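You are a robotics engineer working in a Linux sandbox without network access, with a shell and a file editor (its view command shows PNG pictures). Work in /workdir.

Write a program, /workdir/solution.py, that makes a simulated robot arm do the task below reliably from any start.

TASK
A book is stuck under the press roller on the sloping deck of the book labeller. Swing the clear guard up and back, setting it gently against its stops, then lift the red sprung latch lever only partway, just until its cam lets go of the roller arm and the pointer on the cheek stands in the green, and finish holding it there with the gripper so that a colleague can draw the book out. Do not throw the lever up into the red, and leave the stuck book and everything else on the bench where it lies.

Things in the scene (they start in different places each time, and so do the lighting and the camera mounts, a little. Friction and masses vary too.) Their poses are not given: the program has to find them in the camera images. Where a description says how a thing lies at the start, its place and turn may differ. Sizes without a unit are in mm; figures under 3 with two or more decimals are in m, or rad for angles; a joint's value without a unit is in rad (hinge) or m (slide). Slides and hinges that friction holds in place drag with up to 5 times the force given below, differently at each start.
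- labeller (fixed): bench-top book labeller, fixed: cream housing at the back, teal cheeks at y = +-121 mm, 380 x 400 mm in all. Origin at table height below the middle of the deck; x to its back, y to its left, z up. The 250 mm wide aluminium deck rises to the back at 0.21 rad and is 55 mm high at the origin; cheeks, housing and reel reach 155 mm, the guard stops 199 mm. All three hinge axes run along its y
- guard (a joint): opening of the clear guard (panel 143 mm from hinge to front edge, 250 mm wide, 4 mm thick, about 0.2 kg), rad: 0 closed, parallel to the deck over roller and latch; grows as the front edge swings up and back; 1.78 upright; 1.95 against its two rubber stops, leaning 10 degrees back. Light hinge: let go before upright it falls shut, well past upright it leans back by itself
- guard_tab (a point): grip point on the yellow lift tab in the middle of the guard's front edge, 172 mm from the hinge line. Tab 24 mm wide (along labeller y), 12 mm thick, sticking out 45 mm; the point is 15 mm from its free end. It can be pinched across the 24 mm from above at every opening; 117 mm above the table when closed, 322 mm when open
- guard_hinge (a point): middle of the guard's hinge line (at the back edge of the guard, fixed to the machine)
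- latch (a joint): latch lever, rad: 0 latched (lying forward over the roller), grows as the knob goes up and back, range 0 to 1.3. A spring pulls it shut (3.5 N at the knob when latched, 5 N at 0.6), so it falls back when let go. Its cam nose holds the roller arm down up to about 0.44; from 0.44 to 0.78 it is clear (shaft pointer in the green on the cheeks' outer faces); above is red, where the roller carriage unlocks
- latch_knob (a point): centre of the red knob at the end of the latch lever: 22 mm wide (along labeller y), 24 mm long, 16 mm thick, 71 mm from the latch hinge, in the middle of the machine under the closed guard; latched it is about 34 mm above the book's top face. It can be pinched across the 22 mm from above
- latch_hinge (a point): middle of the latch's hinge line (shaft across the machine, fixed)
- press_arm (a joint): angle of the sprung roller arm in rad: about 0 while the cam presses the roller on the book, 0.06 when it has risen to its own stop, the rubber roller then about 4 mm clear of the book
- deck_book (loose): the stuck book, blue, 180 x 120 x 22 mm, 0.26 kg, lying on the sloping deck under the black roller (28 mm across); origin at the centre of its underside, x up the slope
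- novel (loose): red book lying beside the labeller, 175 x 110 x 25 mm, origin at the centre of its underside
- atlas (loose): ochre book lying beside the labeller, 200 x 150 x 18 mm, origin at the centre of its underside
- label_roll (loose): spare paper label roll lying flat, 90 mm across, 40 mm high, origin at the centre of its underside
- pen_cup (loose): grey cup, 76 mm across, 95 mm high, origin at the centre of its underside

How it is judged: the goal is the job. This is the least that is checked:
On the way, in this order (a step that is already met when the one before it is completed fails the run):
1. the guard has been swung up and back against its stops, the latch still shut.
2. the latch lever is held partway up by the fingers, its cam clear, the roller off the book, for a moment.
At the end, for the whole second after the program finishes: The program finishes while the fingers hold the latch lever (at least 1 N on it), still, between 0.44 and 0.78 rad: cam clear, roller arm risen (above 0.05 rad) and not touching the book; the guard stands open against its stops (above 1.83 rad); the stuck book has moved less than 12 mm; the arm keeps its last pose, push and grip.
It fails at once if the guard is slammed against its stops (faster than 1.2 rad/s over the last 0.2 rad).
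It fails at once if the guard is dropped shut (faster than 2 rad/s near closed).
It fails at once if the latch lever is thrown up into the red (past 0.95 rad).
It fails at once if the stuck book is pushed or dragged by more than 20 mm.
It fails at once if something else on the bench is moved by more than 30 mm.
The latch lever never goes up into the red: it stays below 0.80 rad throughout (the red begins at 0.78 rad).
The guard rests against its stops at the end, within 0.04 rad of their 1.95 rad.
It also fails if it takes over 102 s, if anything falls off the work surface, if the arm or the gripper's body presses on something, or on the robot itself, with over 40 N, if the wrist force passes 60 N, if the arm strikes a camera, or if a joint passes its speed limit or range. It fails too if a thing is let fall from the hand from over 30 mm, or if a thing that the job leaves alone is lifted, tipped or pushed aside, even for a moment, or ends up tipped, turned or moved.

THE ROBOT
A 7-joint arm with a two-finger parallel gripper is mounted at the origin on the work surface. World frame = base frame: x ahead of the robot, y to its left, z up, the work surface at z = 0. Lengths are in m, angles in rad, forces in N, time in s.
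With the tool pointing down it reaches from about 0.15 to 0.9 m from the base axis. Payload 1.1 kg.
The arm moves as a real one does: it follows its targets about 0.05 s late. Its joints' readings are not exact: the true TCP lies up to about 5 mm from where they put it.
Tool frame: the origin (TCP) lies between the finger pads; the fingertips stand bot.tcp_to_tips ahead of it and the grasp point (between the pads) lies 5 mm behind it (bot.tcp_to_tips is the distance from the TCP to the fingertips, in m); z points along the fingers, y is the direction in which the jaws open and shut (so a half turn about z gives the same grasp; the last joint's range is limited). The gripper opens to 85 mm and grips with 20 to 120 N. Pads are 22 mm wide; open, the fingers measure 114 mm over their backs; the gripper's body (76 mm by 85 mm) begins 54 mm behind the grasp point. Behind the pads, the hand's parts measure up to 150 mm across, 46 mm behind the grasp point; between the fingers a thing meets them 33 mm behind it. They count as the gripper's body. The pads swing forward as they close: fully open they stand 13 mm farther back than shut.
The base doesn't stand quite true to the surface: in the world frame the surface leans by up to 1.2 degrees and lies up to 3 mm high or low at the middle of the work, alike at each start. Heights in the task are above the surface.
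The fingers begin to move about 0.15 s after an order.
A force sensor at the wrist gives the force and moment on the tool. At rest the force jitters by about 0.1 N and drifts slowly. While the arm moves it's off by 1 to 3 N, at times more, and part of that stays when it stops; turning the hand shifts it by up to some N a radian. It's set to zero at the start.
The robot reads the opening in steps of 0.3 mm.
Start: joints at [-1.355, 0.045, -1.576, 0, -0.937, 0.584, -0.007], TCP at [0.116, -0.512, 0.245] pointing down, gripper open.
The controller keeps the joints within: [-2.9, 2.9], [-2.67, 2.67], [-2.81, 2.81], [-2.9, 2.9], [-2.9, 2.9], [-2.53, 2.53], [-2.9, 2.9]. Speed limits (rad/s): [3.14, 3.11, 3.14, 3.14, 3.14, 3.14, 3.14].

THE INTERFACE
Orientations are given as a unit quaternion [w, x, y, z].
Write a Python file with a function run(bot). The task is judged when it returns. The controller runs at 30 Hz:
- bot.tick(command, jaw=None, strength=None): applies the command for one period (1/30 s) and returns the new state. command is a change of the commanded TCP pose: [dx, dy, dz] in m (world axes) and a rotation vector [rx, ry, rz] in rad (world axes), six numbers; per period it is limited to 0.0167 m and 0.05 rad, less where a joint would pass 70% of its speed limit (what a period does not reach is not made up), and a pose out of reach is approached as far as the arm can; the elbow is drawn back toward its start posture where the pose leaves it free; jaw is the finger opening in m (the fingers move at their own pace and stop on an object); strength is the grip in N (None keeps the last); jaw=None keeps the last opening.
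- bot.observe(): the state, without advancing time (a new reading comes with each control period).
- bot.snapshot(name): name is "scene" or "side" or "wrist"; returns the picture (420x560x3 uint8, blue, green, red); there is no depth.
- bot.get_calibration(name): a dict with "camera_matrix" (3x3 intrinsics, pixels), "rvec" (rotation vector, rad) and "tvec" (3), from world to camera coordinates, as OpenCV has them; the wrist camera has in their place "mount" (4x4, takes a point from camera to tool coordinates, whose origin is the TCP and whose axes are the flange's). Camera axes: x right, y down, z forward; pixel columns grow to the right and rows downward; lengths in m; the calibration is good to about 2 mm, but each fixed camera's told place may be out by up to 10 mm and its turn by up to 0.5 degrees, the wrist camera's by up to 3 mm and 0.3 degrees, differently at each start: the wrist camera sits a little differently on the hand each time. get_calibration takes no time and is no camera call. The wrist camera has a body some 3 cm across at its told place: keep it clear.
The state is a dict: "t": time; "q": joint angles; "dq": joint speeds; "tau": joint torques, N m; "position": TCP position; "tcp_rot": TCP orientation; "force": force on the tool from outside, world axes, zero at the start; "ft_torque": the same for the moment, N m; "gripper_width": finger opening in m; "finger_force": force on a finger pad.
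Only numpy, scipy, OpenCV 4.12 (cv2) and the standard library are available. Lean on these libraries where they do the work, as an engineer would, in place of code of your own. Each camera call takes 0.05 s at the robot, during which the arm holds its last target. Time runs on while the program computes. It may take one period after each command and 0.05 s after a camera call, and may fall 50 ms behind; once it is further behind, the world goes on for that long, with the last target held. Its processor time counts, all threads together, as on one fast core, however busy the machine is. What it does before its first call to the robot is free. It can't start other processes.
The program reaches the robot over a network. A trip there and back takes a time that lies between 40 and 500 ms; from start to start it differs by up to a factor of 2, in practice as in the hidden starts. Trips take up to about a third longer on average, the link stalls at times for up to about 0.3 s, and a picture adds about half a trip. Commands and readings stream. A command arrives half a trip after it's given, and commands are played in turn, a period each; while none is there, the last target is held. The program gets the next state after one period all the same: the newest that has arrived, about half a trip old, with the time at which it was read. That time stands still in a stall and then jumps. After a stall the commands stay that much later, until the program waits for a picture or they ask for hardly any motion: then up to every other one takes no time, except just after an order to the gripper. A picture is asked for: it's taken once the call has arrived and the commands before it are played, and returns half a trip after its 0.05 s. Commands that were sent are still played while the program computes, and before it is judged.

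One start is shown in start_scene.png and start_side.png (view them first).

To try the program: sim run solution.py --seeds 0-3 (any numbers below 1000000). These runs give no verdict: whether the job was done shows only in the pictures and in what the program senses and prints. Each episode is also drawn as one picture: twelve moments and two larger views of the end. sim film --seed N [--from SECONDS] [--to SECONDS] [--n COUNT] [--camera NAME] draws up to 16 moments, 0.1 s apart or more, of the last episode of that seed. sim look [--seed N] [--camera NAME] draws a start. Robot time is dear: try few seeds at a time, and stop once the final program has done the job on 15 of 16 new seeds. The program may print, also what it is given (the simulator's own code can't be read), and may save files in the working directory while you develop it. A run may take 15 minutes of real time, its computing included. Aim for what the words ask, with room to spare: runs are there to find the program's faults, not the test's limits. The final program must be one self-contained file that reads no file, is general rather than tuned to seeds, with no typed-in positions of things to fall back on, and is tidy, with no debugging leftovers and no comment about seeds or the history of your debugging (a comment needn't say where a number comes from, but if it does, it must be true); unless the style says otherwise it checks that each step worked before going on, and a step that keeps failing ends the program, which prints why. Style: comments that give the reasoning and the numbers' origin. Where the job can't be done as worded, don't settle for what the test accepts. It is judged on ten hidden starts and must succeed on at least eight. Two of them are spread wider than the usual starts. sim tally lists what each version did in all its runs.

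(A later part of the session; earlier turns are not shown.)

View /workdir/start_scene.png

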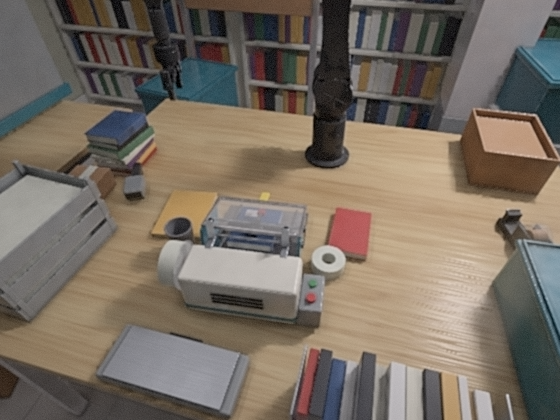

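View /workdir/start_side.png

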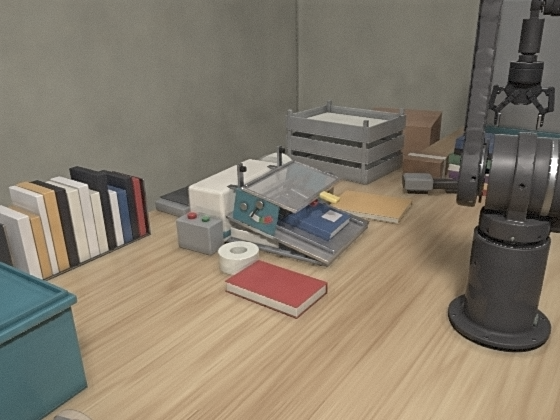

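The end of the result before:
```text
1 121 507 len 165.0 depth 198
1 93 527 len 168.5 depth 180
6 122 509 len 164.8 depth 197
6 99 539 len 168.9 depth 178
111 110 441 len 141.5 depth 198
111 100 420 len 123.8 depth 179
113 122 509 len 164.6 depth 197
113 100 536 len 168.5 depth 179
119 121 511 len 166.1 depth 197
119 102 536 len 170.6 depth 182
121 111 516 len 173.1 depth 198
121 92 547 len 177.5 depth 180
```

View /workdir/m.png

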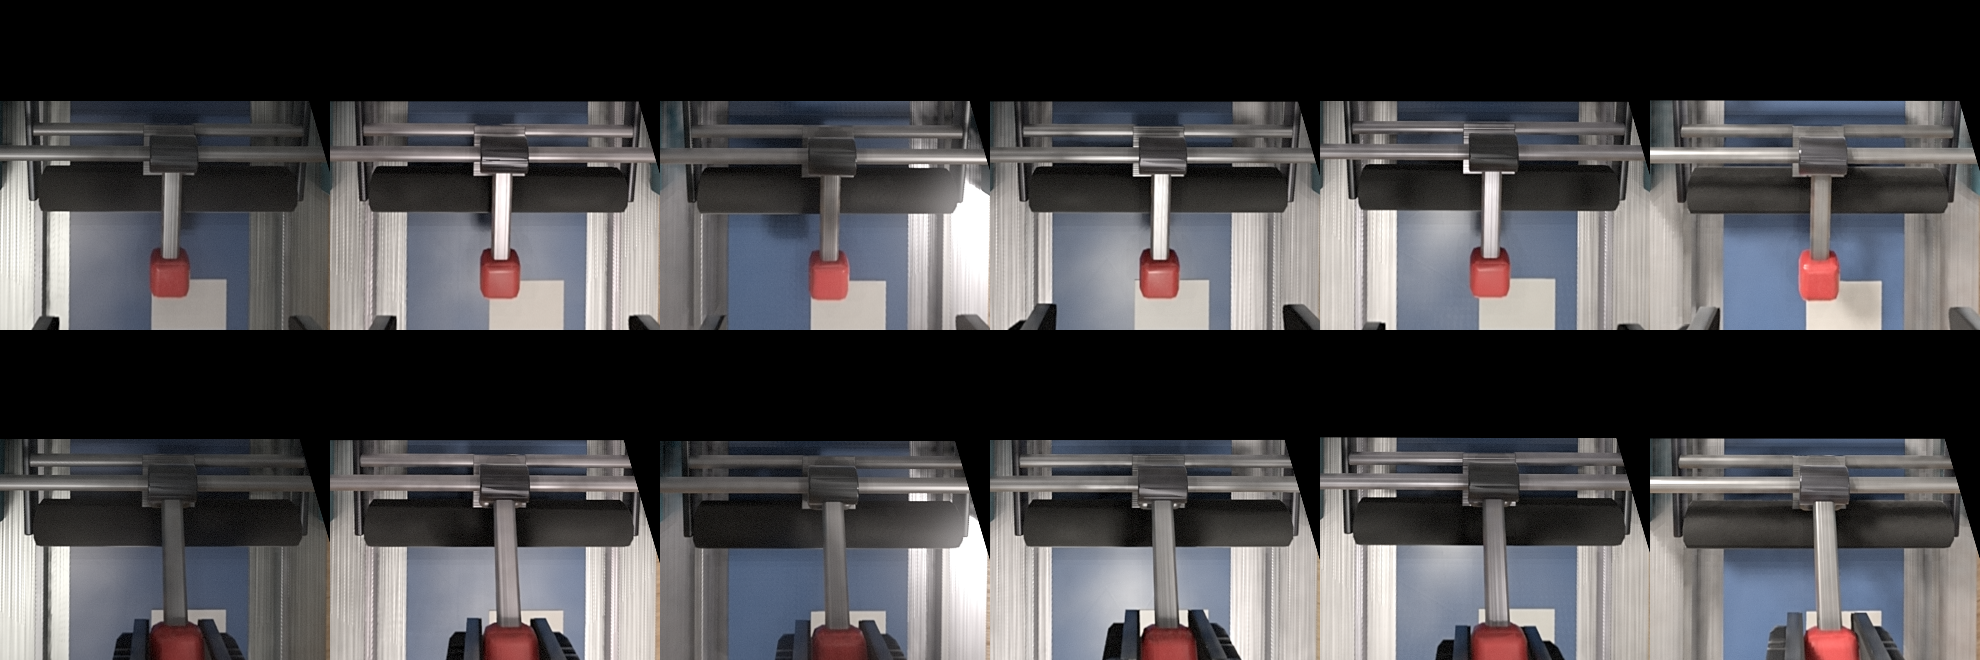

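```bash
cd /workdir; sim run solution.py --seeds 2000-2007 | tee dev/f1.txt
```

```text
seed 2000: ran (59.64 s, 0.1 s of it while the program computed)
  peaks (forces smoothed over 0.04 s; joint_speed as a share of its limit): {'wrist_N': 15.52, 'joint_speed': 0.23}
  printed:
    Tab at [ 0.476  -0.0536  0.117 ], machine heading 10.4 degrees.
    Stops felt with the hand at 1.976 rad.
    Guard seen at 1.955 rad.
    Latch at about 0.60 rad, pulling back with 10.2 N.
    Done: the guard is open and the latch is held in the green.
seed 2001: ran (58.85 s, 0.1 s of it while the program computed)
  peaks (forces smoothed over 0.04 s; joint_speed as a share of its limit): {'wrist_N': 20.5, 'joint_speed': 0.23}
  printed:
    Tab at [ 0.4051 -0.1352  0.1152], machine heading -20.5 degrees.
    Stops felt with the hand at 1.980 rad.
    Guard seen at 1.960 rad.
    Latch at about 0.62 rad, pulling back with 9.9 N.
    Done: the guard is open and the latch is held in the green.
seed 2002: ran (60.08 s, 0.18 s of it while the program computed)
  peaks (forces smoothed over 0.04 s; joint_speed as a share of its limit): {'wrist_N': 17.18, 'joint_speed': 0.26}
  printed:
    Tab at [0.4343 0.0725 0.1182], machine heading -1.7 degrees.
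    Stops felt with the hand at 1.973 rad.
    Guard seen at 1.950 rad.
    Latch at about 0.61 rad, pulling back with 10.1 N.
    Done: the guard is open and the latch is held in the green.
seed 2003: ran (59.44 s, 0.18 s of it while the program computed)
  peaks (forces smoothed over 0.04 s; joint_speed as a share of its limit): {'wrist_N': 16.96, 'joint_speed': 0.31}
  printed:
    Tab at [0.4449 0.0913 0.1164], machine heading -5.4 degrees.
    Stops felt with the hand at 1.979 rad.
    Guard seen at 1.960 rad.
    Latch at about 0.61 rad, pulling back with 9.7 N.
    Done: the guard is open and the latch is held in the green.
seed 2004: ran (61.63 s, 0.12 s of it while the program computed)
  peaks (forces smoothed over 0.04 s; joint_speed as a share of its limit): {'wrist_N': 14.68, 'joint_speed': 0.23}
  printed:
    Tab at [ 0.4521 -0.0024  0.1146], machine heading 23.2 degrees.
    Stops felt with the hand at 1.975 rad.
    Guard seen at 1.945 rad.
    Latch at about 0.61 rad, pulling back with 9.4 N.
    Done: the guard is open and the latch is held in the green.
seed 2005: ran (60.48 s, 0.07 s of it while the program computed)
  peaks (forces smoothed over 0.04 s; joint_speed as a share of its limit): {'wrist_N': 15.46, 'joint_speed': 0.25}
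  printed:
    Tab at [ 0.4928 -0.0684  0.1155], machine heading 12.7 degrees.
    Stops felt with the hand at 1.966 rad.
    Guard seen at 1.950 rad.
    Latch at about 0.61 rad, pulling back with 10.0 N.
    Done: the guard is open and the latch is held in the green.
seed 2006: ran (59.87 s, 0.17 s of it while the program computed)
  peaks (forces smoothed over 0.04 s; joint_speed as a share of its limit): {'wrist_N': 18.35, 'joint_speed': 0.24}
  printed:
    Tab at [0.427  0.0491 0.1207], machine heading -5.0 degrees.
    Stops felt with the hand at 1.981 rad.
    Guard seen at 1.955 rad.
    Latch at about 0.61 rad, pulling back with 9.9 N.
    Done: the guard is open and the latch is held in the green.
seed 2007: ran (62.56 s)
  peaks (forces smoothed over 0.04 s; joint_speed as a share of its limit): {'wrist_N': 18.63, 'joint_speed': 0.25}
  printed:
    Tab at [ 0.4852 -0.0361  0.1159], machine heading -9.1 degrees.
    Stops felt with the hand at 1.976 rad.
    Guard seen at 1.955 rad.
    Latch at about 0.60 rad, pulling back with 9.7 N.
    Done: the guard is open and the latch is held in the green.
seed 2000 drawn, picture: /workdir/pics/film_28_2000.png
seed 2001 drawn, picture: /workdir/pics/film_28_2001.png
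seed 2002 drawn, picture: /workdir/pics/film_28_2002.png
seed 2003 drawn, picture: /workdir/pics/film_28_2003.png
seed 2004 drawn, picture: /workdir/pics/film_28_2004.png
seed 2005 drawn, picture: /workdir/pics/film_28_2005.png
seed 2006 drawn, picture: /workdir/pics/film_28_2006.png
seed 2007 drawn, picture: /workdir/pics/film_28_2007.png
8 run
```

```bash
cd /workdir; cat > dev/fin.py <<'E'
import cv2,numpy as np,sys,glob
T=[]
for s in range(int(sys.argv[1]),int(sys.argv[1])+8):
    im=cv2.imread(glob.glob(f'pics/film_*_{s}.png')[0]);side=im[675:,600:]
    h=cv2.cvtColor(side,cv2.COLOR_BGR2HSV);m=((h[...,0]>80)&(h[...,0]<102)&(h[...,1]>50)).astype(np.uint8);m[:,:130]=0;m[:170]=0;m[300:]=0;m[:,400:]=0
    n,l,st,c=cv2.connectedComponentsWithStats(cv2.morphologyEx(m,cv2.MORPH_CLOSE,np.ones((5,5))));i=1+st[1:,4].argmax();x=int(st[i,0]+30);y=int(st[i,1]+st[i,3]-28)
    a=cv2.resize(side[y-35:y+35,x-40:x+40],(320,280),interpolation=cv2.INTER_CUBIC);a=cv2.convertScaleAbs(a,alpha=1.4)
    t=np.hstack([a,cv2.resize(side[80:360,100:420],(320,280)),cv2.resize(im[0:225,0:300][70:200,70:220],(323,280))[:,:320]*0+0][:2]+[np.vstack([cv2.resize(q[85:190,70:220],(200,140)) for q in (im[0:225,0:300],im[450:675,900:1200])])])
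    cv2.putText(t,str(s),(5,22),0,.7,(0,255,255),2);T.append(t)
cv2.imwrite('m.png',np.vstack([np.hstack(T[i:i+2]) for i in range(0,8,2)]))
E
python3 dev/fin.py 2000
```

View /workdir/m.png

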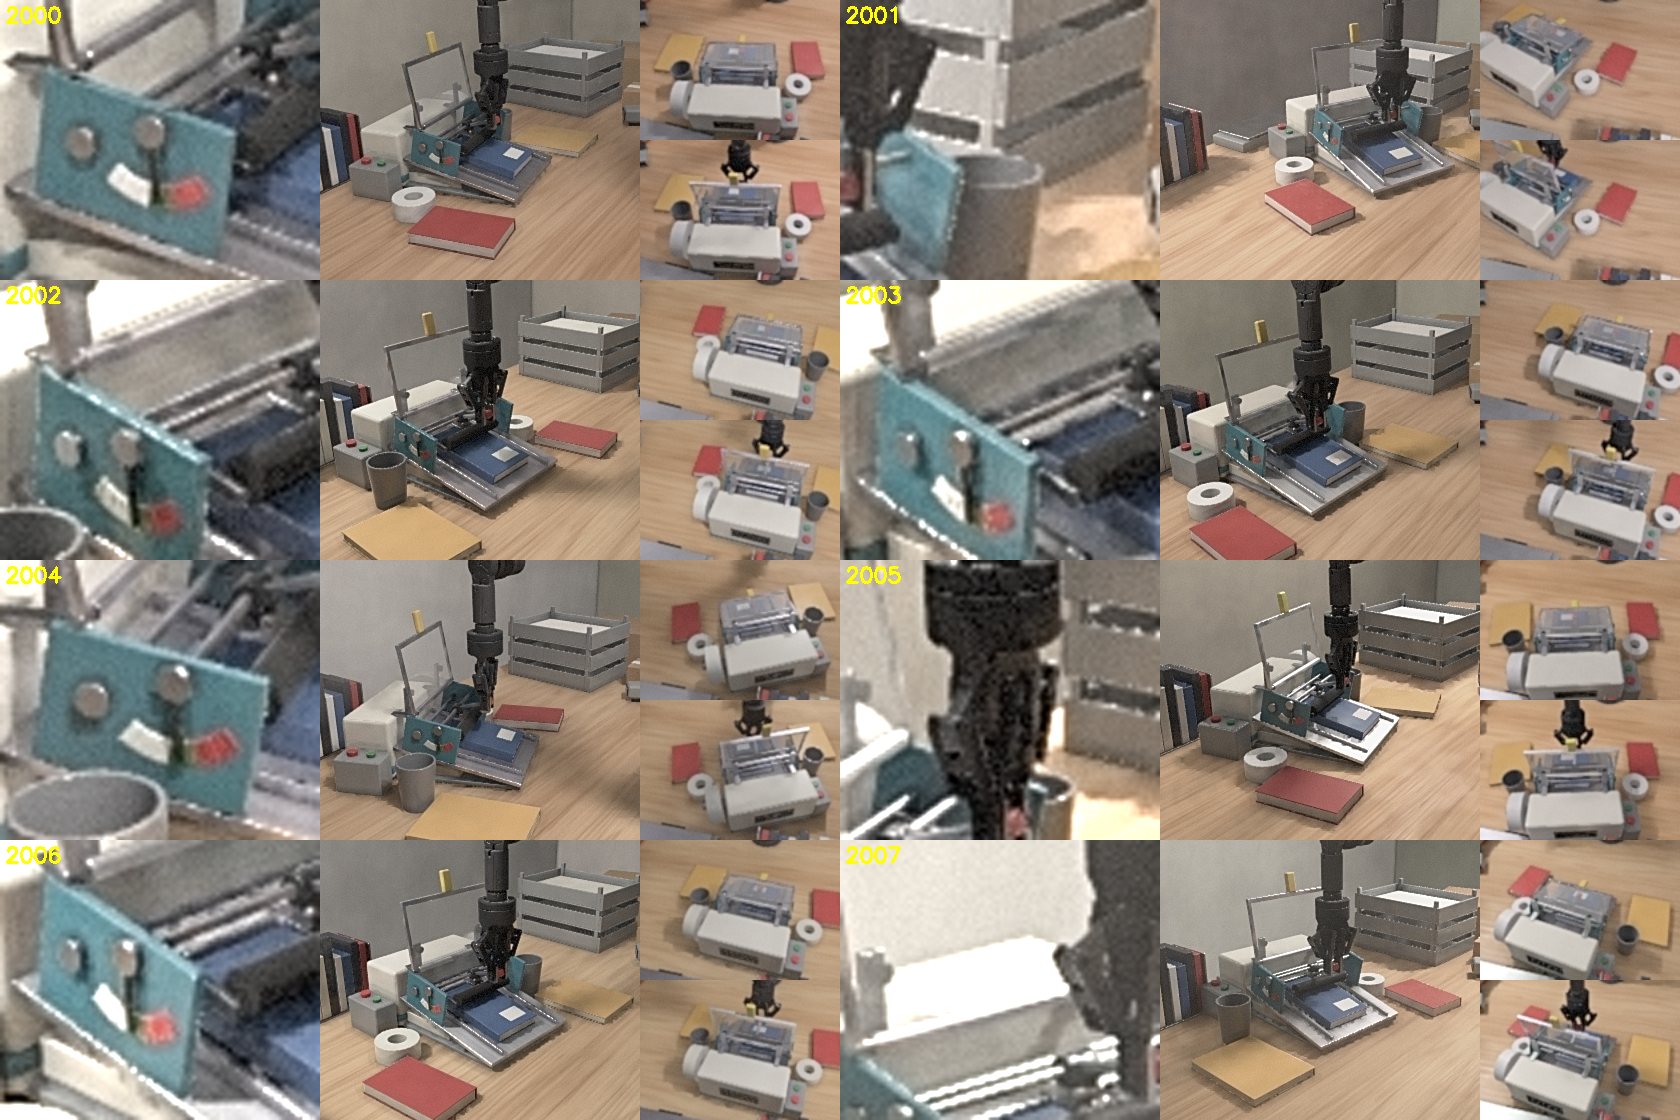

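```bash
cd /workdir; sim run solution.py --seeds 2008-2015 | tee dev/f2.txt | grep -v drawn; python3 - <<'E'
import cv2,numpy as np,glob
T=[]
for s in range(2000,2016):
    im=cv2.imread(glob.glob(f'pics/film_*_{s}.png')[0]);side=im[675:,600:]
    t=cv2.convertScaleAbs(cv2.resize(side[185:305,165:325],(480,360),interpolation=cv2.INTER_CUBIC),alpha=1.4);cv2.putText(t,str(s),(5,22),0,.7,(0,255,255),2);T.append(t)
cv2.imwrite('m2.png',np.vstack([np.hstack(T[i:i+4]) for i in range(0,16,4)]))
E
python3 dev/fin.py 2008; sim film --seed 2004 --from 33.5 --to 38 --n 16 --camera side; sim tally
```

View /workdir/m2.png

View /workdir/m.png

```text
seed 2008: ran (61.61 s)
  peaks (forces smoothed over 0.04 s; joint_speed as a share of its limit): {'wrist_N': 16.65, 'joint_speed': 0.24}
  printed:
    Tab at [ 0.452  -0.139   0.1155], machine heading -3.3 degrees.
    Stops felt with the hand at 1.980 rad.
    Guard seen at 1.955 rad.
    Latch at about 0.61 rad, pulling back with 9.4 N.
    Done: the guard is open and the latch is held in the green.
seed 2009: ran (58.92 s, 0.07 s of it while the program computed)
  peaks (forces smoothed over 0.04 s; joint_speed as a share of its limit): {'wrist_N': 15.66, 'joint_speed': 0.22}
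  printed:
    Tab at [ 0.4069 -0.0807  0.1173], machine heading 6.2 degrees.
    Stops felt with the hand at 1.980 rad.
    Guard seen at 1.950 rad.
    Latch at about 0.61 rad, pulling back with 9.3 N.
    Done: the guard is open and the latch is held in the green.
seed 2010: ran (59.99 s, 0.1 s of it while the program computed)
  peaks (forces smoothed over 0.04 s; joint_speed as a share of its limit): {'wrist_N': 17.62, 'joint_speed': 0.24}
  printed:
    Tab at [ 0.4172 -0.0127  0.1151], machine heading 11.2 degrees.
    Stops felt with the hand at 1.976 rad.
    Guard seen at 1.945 rad.
    Latch at about 0.60 rad, pulling back with 10.1 N.
    Done: the guard is open and the latch is held in the green.
seed 2011: ran (57.6 s, 0.07 s of it while the program computed)
  peaks (forces smoothed over 0.04 s; joint_speed as a share of its limit): {'wrist_N': 13.82, 'joint_speed': 0.25}
  printed:
    Tab at [0.4705 0.0242 0.1173], machine heading -0.8 degrees.
    Stops felt with the hand at 1.967 rad.
    Guard seen at 1.955 rad.
    Latch at about 0.61 rad, pulling back with 10.2 N.
    Done: the guard is open and the latch is held in the green.
seed 2012: ran (64.43 s, 0.05 s of it while the program computed)
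  peaks (forces smoothed over 0.04 s; joint_speed as a share of its limit): {'wrist_N': 16.82, 'joint_speed': 0.26}
  printed:
    Tab at [ 0.4872 -0.1129  0.1172], machine heading 3.8 degrees.
    Stops felt with the hand at 1.979 rad.
    Guard seen at 1.955 rad.
    Latch at about 0.60 rad, pulling back with 10.5 N.
    Done: the guard is open and the latch is held in the green.
seed 2013: ran (64.37 s, 0.06 s of it while the program computed)
  peaks (forces smoothed over 0.04 s; joint_speed as a share of its limit): {'wrist_N': 17.14, 'joint_speed': 0.25}
  printed:
    Tab at [ 0.4719 -0.0171  0.1164], machine heading 1.3 degrees.
    Stops felt with the hand at 1.972 rad.
    Guard seen at 1.960 rad.
    Latch at about 0.60 rad, pulling back with 10.6 N.
    Done: the guard is open and the latch is held in the green.
seed 2014: ran (58.18 s)
  peaks (forces smoothed over 0.04 s; joint_speed as a share of its limit): {'wrist_N': 15.61, 'joint_speed': 0.23}
  printed:
    Tab at [0.4609 0.0173 0.1149], machine heading 6.8 degrees.
    Stops felt with the hand at 1.969 rad.
    Guard seen at 1.955 rad.
    Latch at about 0.61 rad, pulling back with 10.0 N.
    Done: the guard is open and the latch is held in the green.
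seed 2015: ran (64.82 s, 0.18 s of it while the program computed)
  peaks (forces smoothed over 0.04 s; joint_speed as a share of its limit): {'wrist_N': 17.12, 'joint_speed': 0.25}
  printed:
    Tab at [ 0.4921 -0.0294  0.1182], machine heading -14.8 degrees.
    Stops felt with the hand at 1.983 rad.
    Guard seen at 1.960 rad.
    Latch at about 0.63 rad, pulling back with 5.1 N.
    Done: the guard is open and the latch is held in the green.
8 run
picture: /workdir/pics/part_0_2004.png
version 1, dev/p0.py: 1 runs, on seeds 0; peak wrist force 0 N, highest fall 0 mm, largest shift of a thing to be left alone 0 mm
version 2, dev/p1.py: 1 runs, on seeds 0; peak wrist force 2 N, highest fall 0 mm, largest shift of a thing to be left alone 0 mm
version 3, dev/rec.py: 1 runs, on seeds 0; peak wrist force 18 N, highest fall 0 mm, largest shift of a thing to be left alone 0 mm
version 4, dev/rec.py: 4 runs, on seeds 1-4; peak wrist force 20 N, highest fall 0 mm, largest shift of a thing to be left alone 0 mm
version 5, dev/rec.py: 6 runs, on seeds 4-9; peak wrist force 16 N, highest fall 0 mm, largest shift of a thing to be left alone 0 mm
version 6, dev/rec.py: 6 runs, on seeds 1,6,111,113,119,121; peak wrist force 19 N, highest fall 0 mm, largest shift of a thing to be left alone 0 mm
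version 7, dev/reach.py: 1 runs, on seeds 1; peak wrist force 2 N, highest fall 0 mm, largest shift of a thing to be left alone 0 mm
version 8, solution.py as it stands: 16 runs, on seeds 2000-2015; peak wrist force 20 N, highest fall 0 mm, largest shift of a thing to be left alone 0 mm
```

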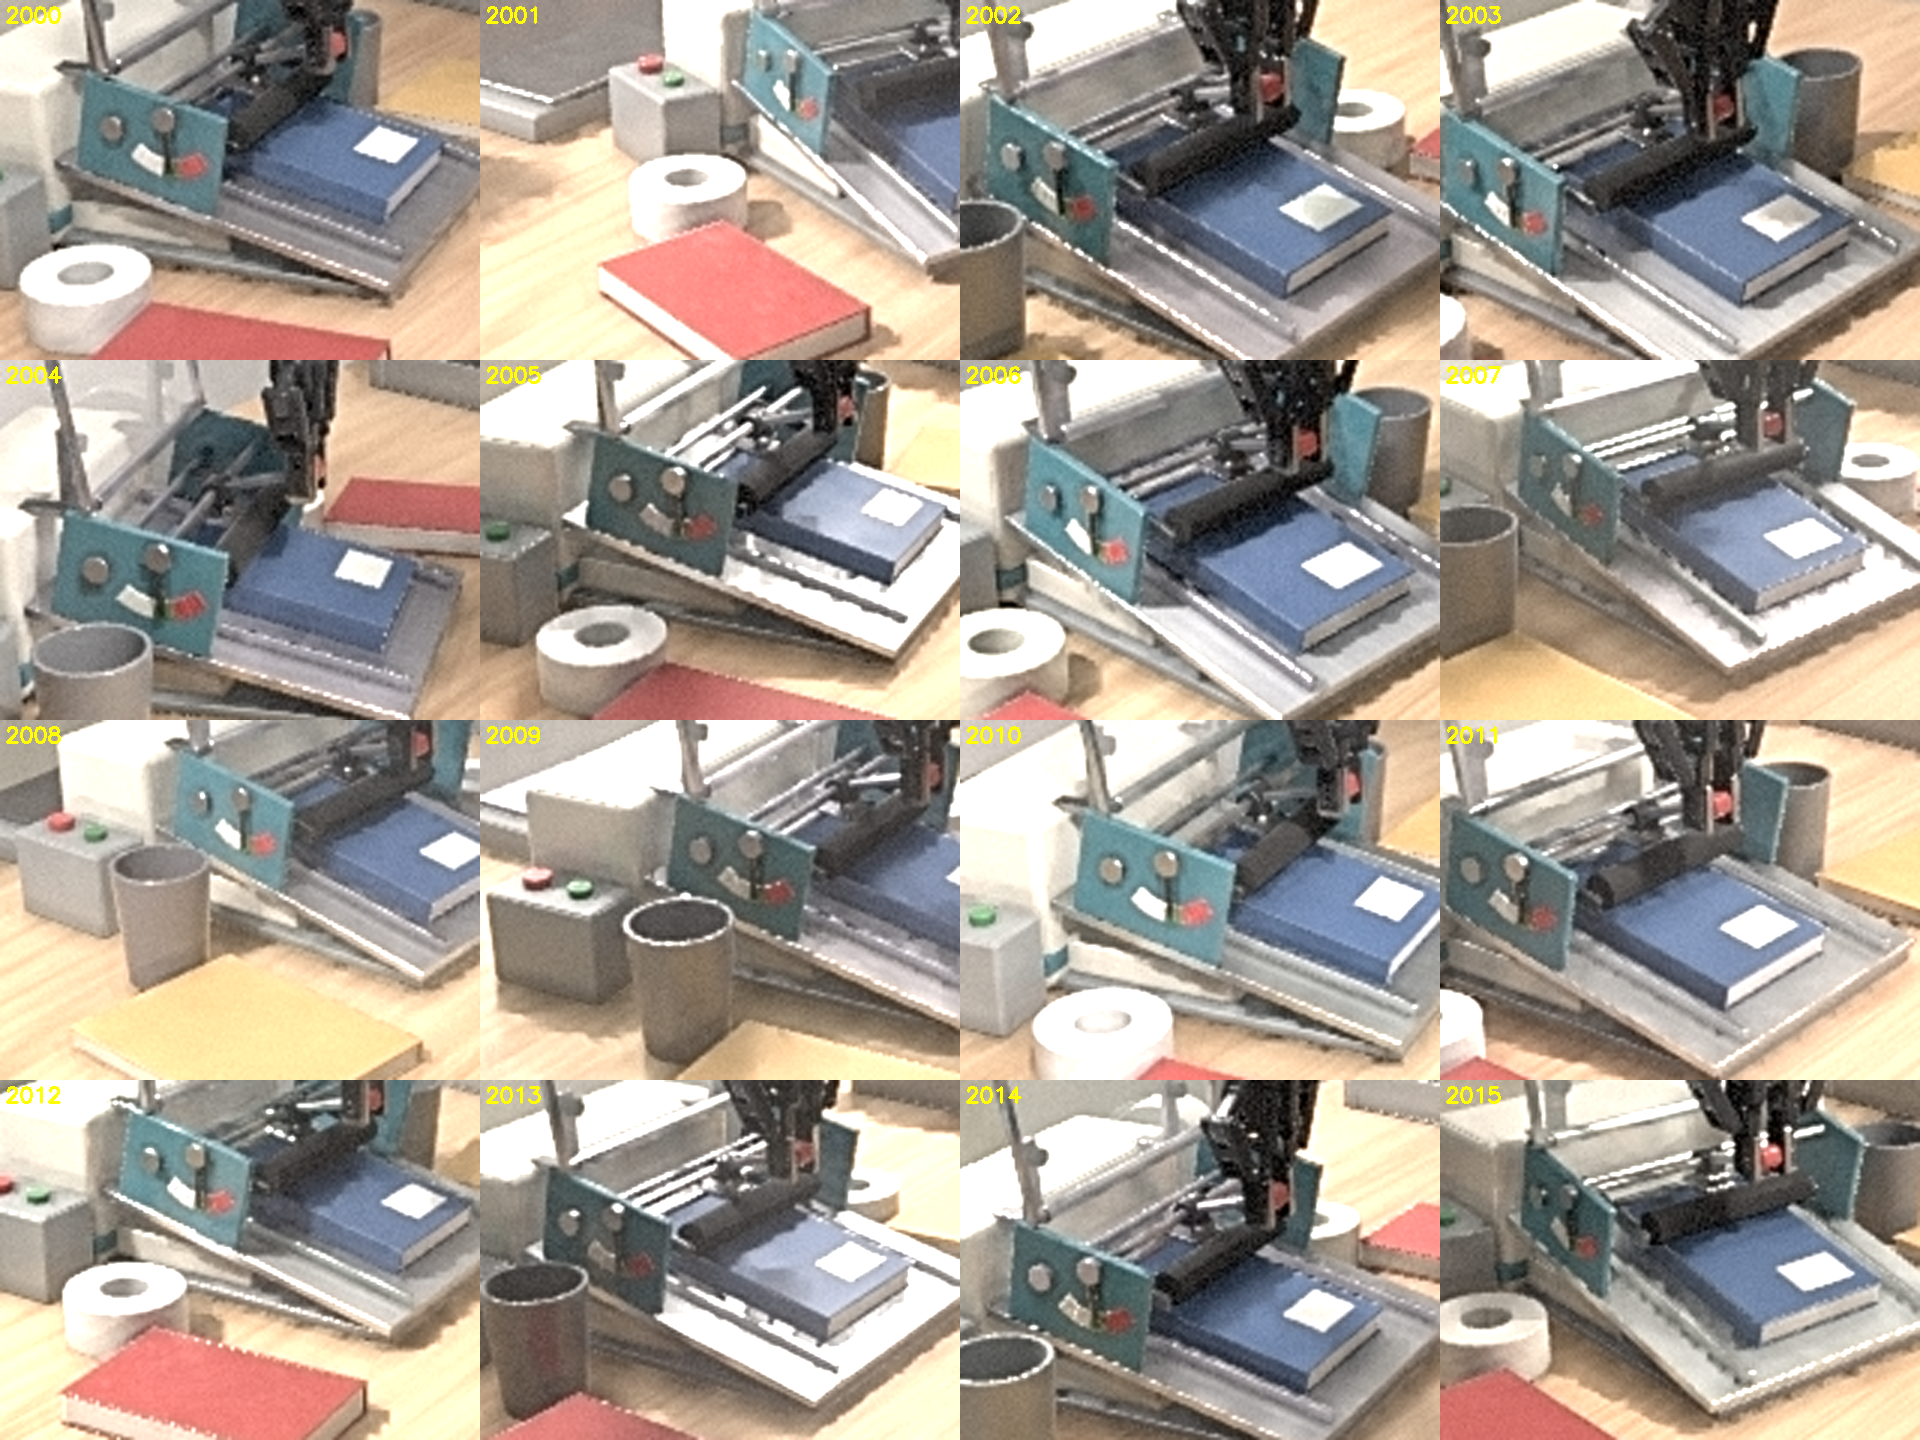

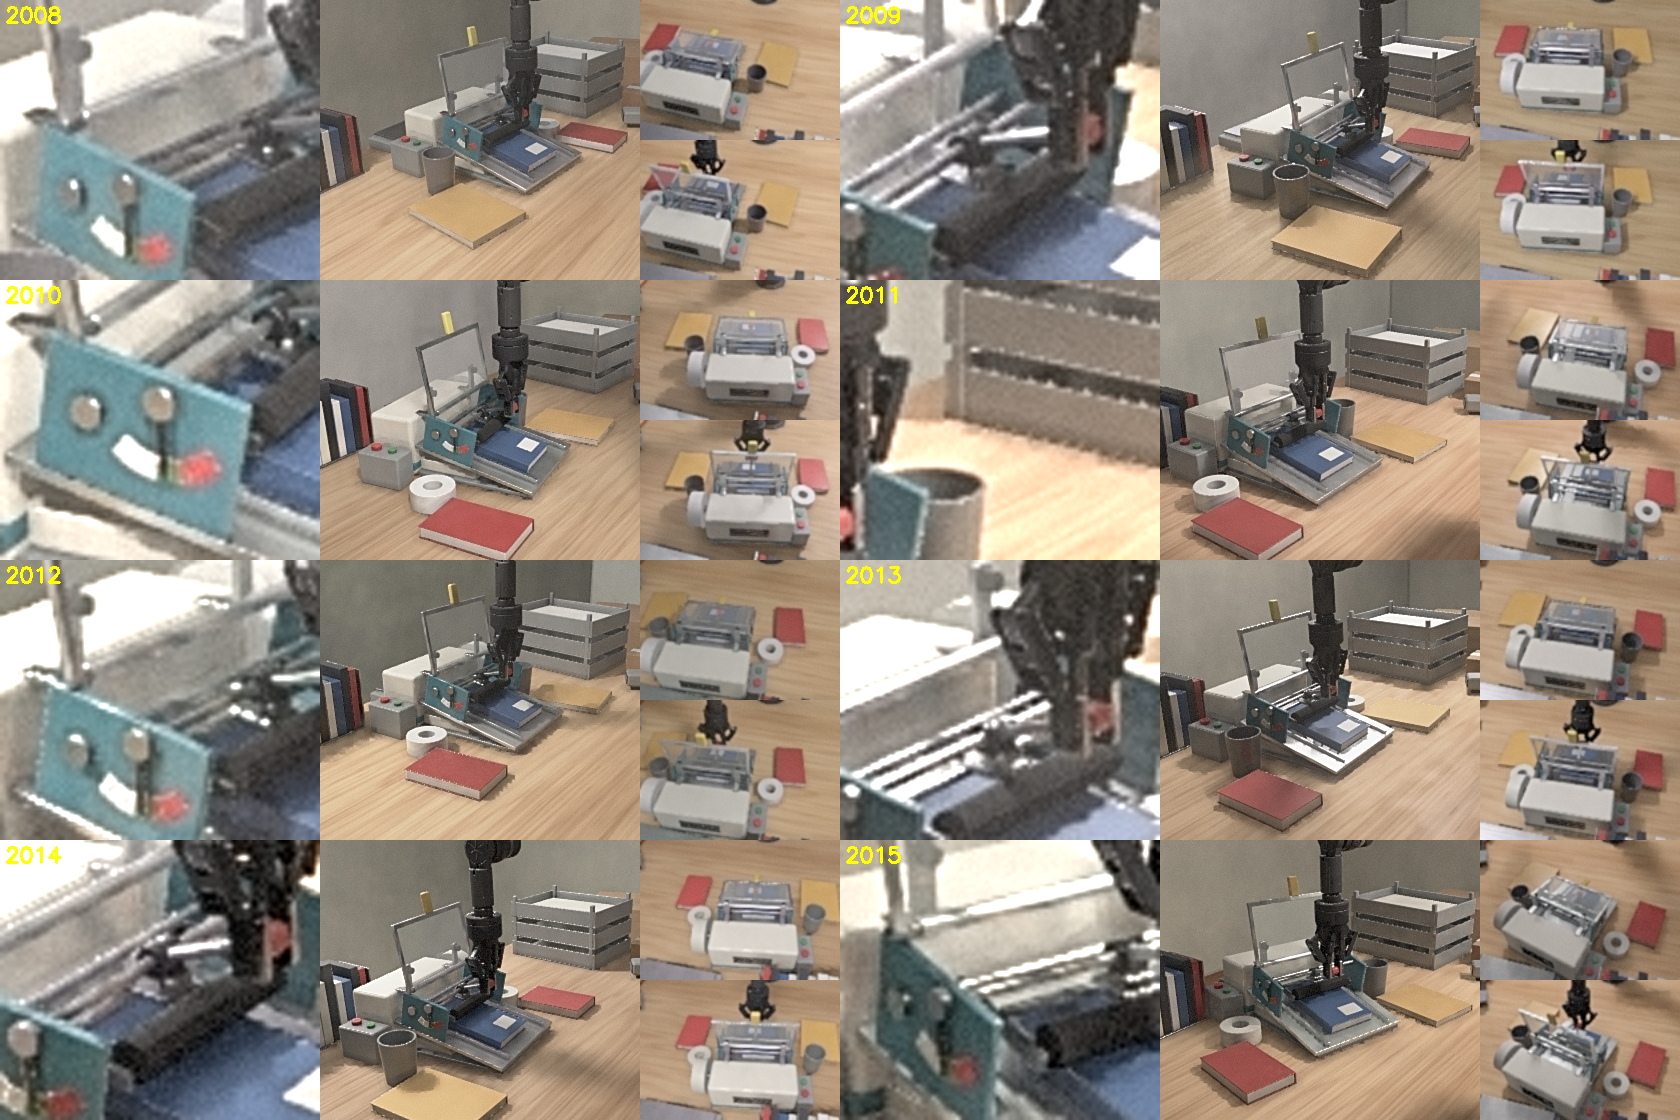

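View /workdir/pics/part_0_2004.png

```bash
cd /workdir; grep -n '#' solution.py; grep -n 'print(' solution.py; wc -l solution.py
```

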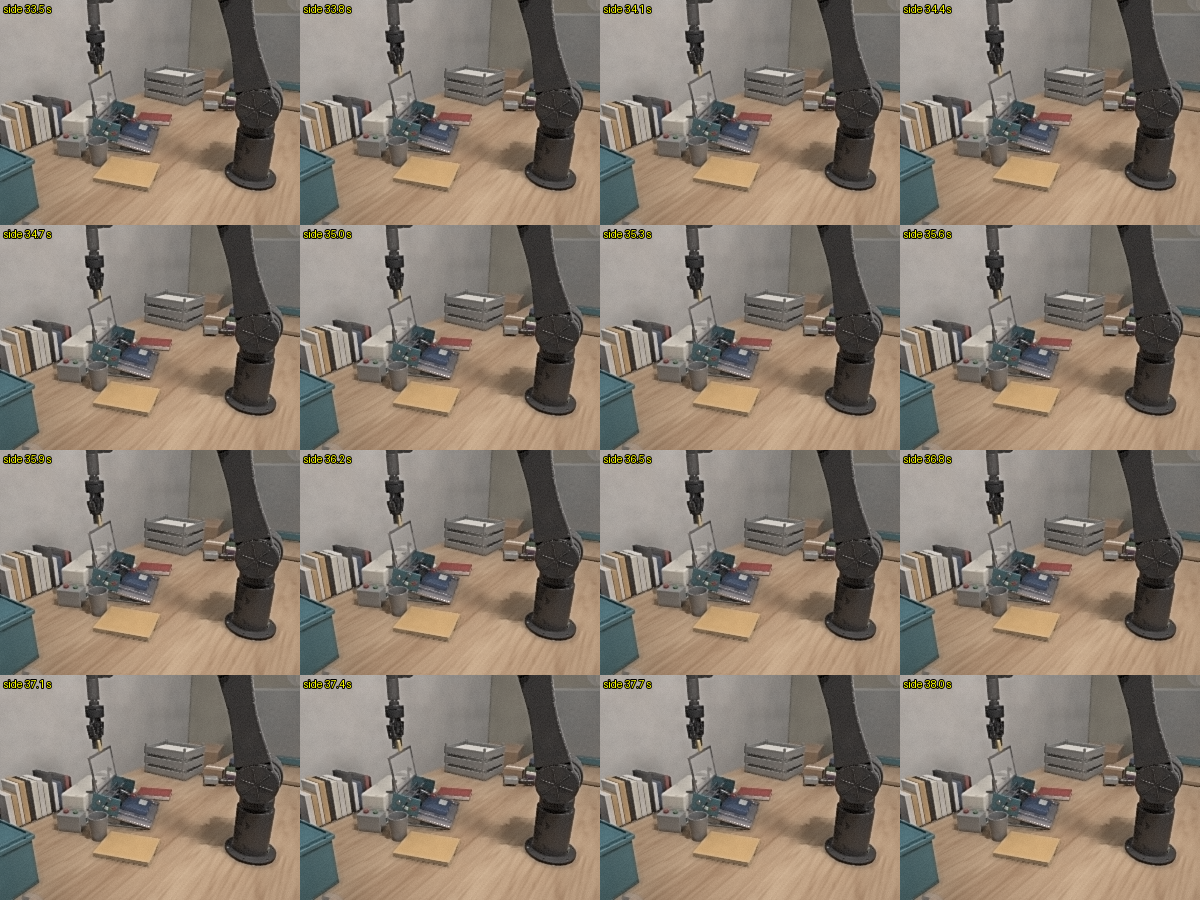

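```text
26:    radius: float   # hinge to grip point
27:    droop: float    # how far below the horizontal it points at angle 0
28:    size: tuple     # of the handle: along the lever, along the hinge, thickness
29:    inset: float    # middle of the handle, from the grip point toward the hinge
30:    fill: float     # share of the box's outline that the rounded handle fills, as seen in pictures
33:# Sizes are from the task sheet. The closed guard is parallel to the 0.21 rad deck, and
34:# its grip point is 15 mm from the end of the 45 mm tab, so 7.5 mm from the middle.
36:# The latch's droop was triangulated in wrist pictures: shaft 65 mm behind the knob, 27 mm above.
38:# Also triangulated, in machine axes. It only aims the camera at the knob.
41:TAB_HEIGHT = 0.117      # closed (task sheet)
42:GUARD_STOP = 1.95       # task sheet
43:GREEN = (0.44, 0.78)    # task sheet
44:# The knob creeps down the pads as it pivots: by the cheek's pointer, the lever
45:# trails the hand by about this angle.
48:GRASP_BEHIND_TCP = 0.005    # task sheet
49:GRIP = 20                   # the gripper's least, so that the handles can pivot in the pads
51:JAW_READY = 0.050           # 13 mm clear on each side of a handle
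52:SQUEEZE = 0.006             # slow jaw motions end or begin this far inside a handle's width
53:TRAVEL_HEIGHT = 0.34        # fingertips over 0.1 m above the guard stops (199 mm)
64:# ---------------------------------------------------------------- geometry
94:# ---------------------------------------------------------------- vision
121:        if lever is GUARD:  # in pictures the wood's hue is near 30 and the tab's 40 to 50
140:    # Points on the guard and housing, near enough the middle to allow for a turned machine.
145:        # Beyond 0.75 m, the open guard would be out of reach.
204:    # Good pictures agree to 3 px, and the guess is rarely out by more than a few mm.
225:    # Only lines inside the machine's outline count: the wood grain has a direction of its own.
229:    if length.sum() < 0.25:  # less than one edge of the guard
236:# ---------------------------------------------------------------- motion
294:        # Readings are up to half a second old, so arrival is judged by them and not by the clock.
320:        self.step()  # a fresh reading to go with the picture
355:        self.hinge = arm.point - spoke      # for reading the angle off the hand's position
356:        self.centre = arm.target - spoke    # of the commanded circle
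379:        if np.linalg.norm(force) > 35:  # about twice a normal swing's peak; the limit is 60 N
395:# ---------------------------------------------------------------- the job
399:    yaw = np.arctan2(tab[1], tab[0])  # to begin with, assume that the machine faces the robot
401:    for back, left in ((0.06, 0), (0, 0.07)):  # glare on the tab goes with the viewpoint
409:    # The tab's long axis tells front-to-back edges from crosswise ones; these then refine it.
415:    # A stereo pair for the height, then a close look from where the hand will come down.
443:    # Bring the target back to where the hand is: this eases the push, yet leaves no gap to fall through.
468:    # Under 0.25 rad/s throughout, ending 0.12 rad (20 mm) short of the stops.
474:        # The bench's lean and the arm's 5 mm of error make this reading good to 0.05 rad.
484:    # Forward first, then down, to stay clear of the open guard. Over the knob the wrist
485:    # camera, 74 mm behind the fingers, is still some 40 mm in front of the panel.
492:    # The arm sags by several mm under the spring, so the lift is topped up from the measured
493:    # position. Even the target stays out of the red, in case the sag should vanish.
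506:    # The spring pulls with 5 N here; the 0.1 rad allowed leaves 0.07 to either end of the green.
530:        # The best candidate gets a second chance after the runner-up.
424:    print(f"Tab at {tab.round(4)}, machine heading {np.degrees(yaw):.1f} degrees.")
442:    print(f"Stops felt with the hand at {swing.hand_angle():.3f} rad.")
473:        print(f"Guard seen at {angle:.3f} rad.")
505:    print(f"Latch at about {angle:.2f} rad, pulling back with {pull:.1f} N.")
520:            print(f"Could not {what}: {reason}.")
535:        print("Done: the guard is open and the latch is held in the green.")
537:        print(f"Stopped: {reason}.")
537 solution.py
```

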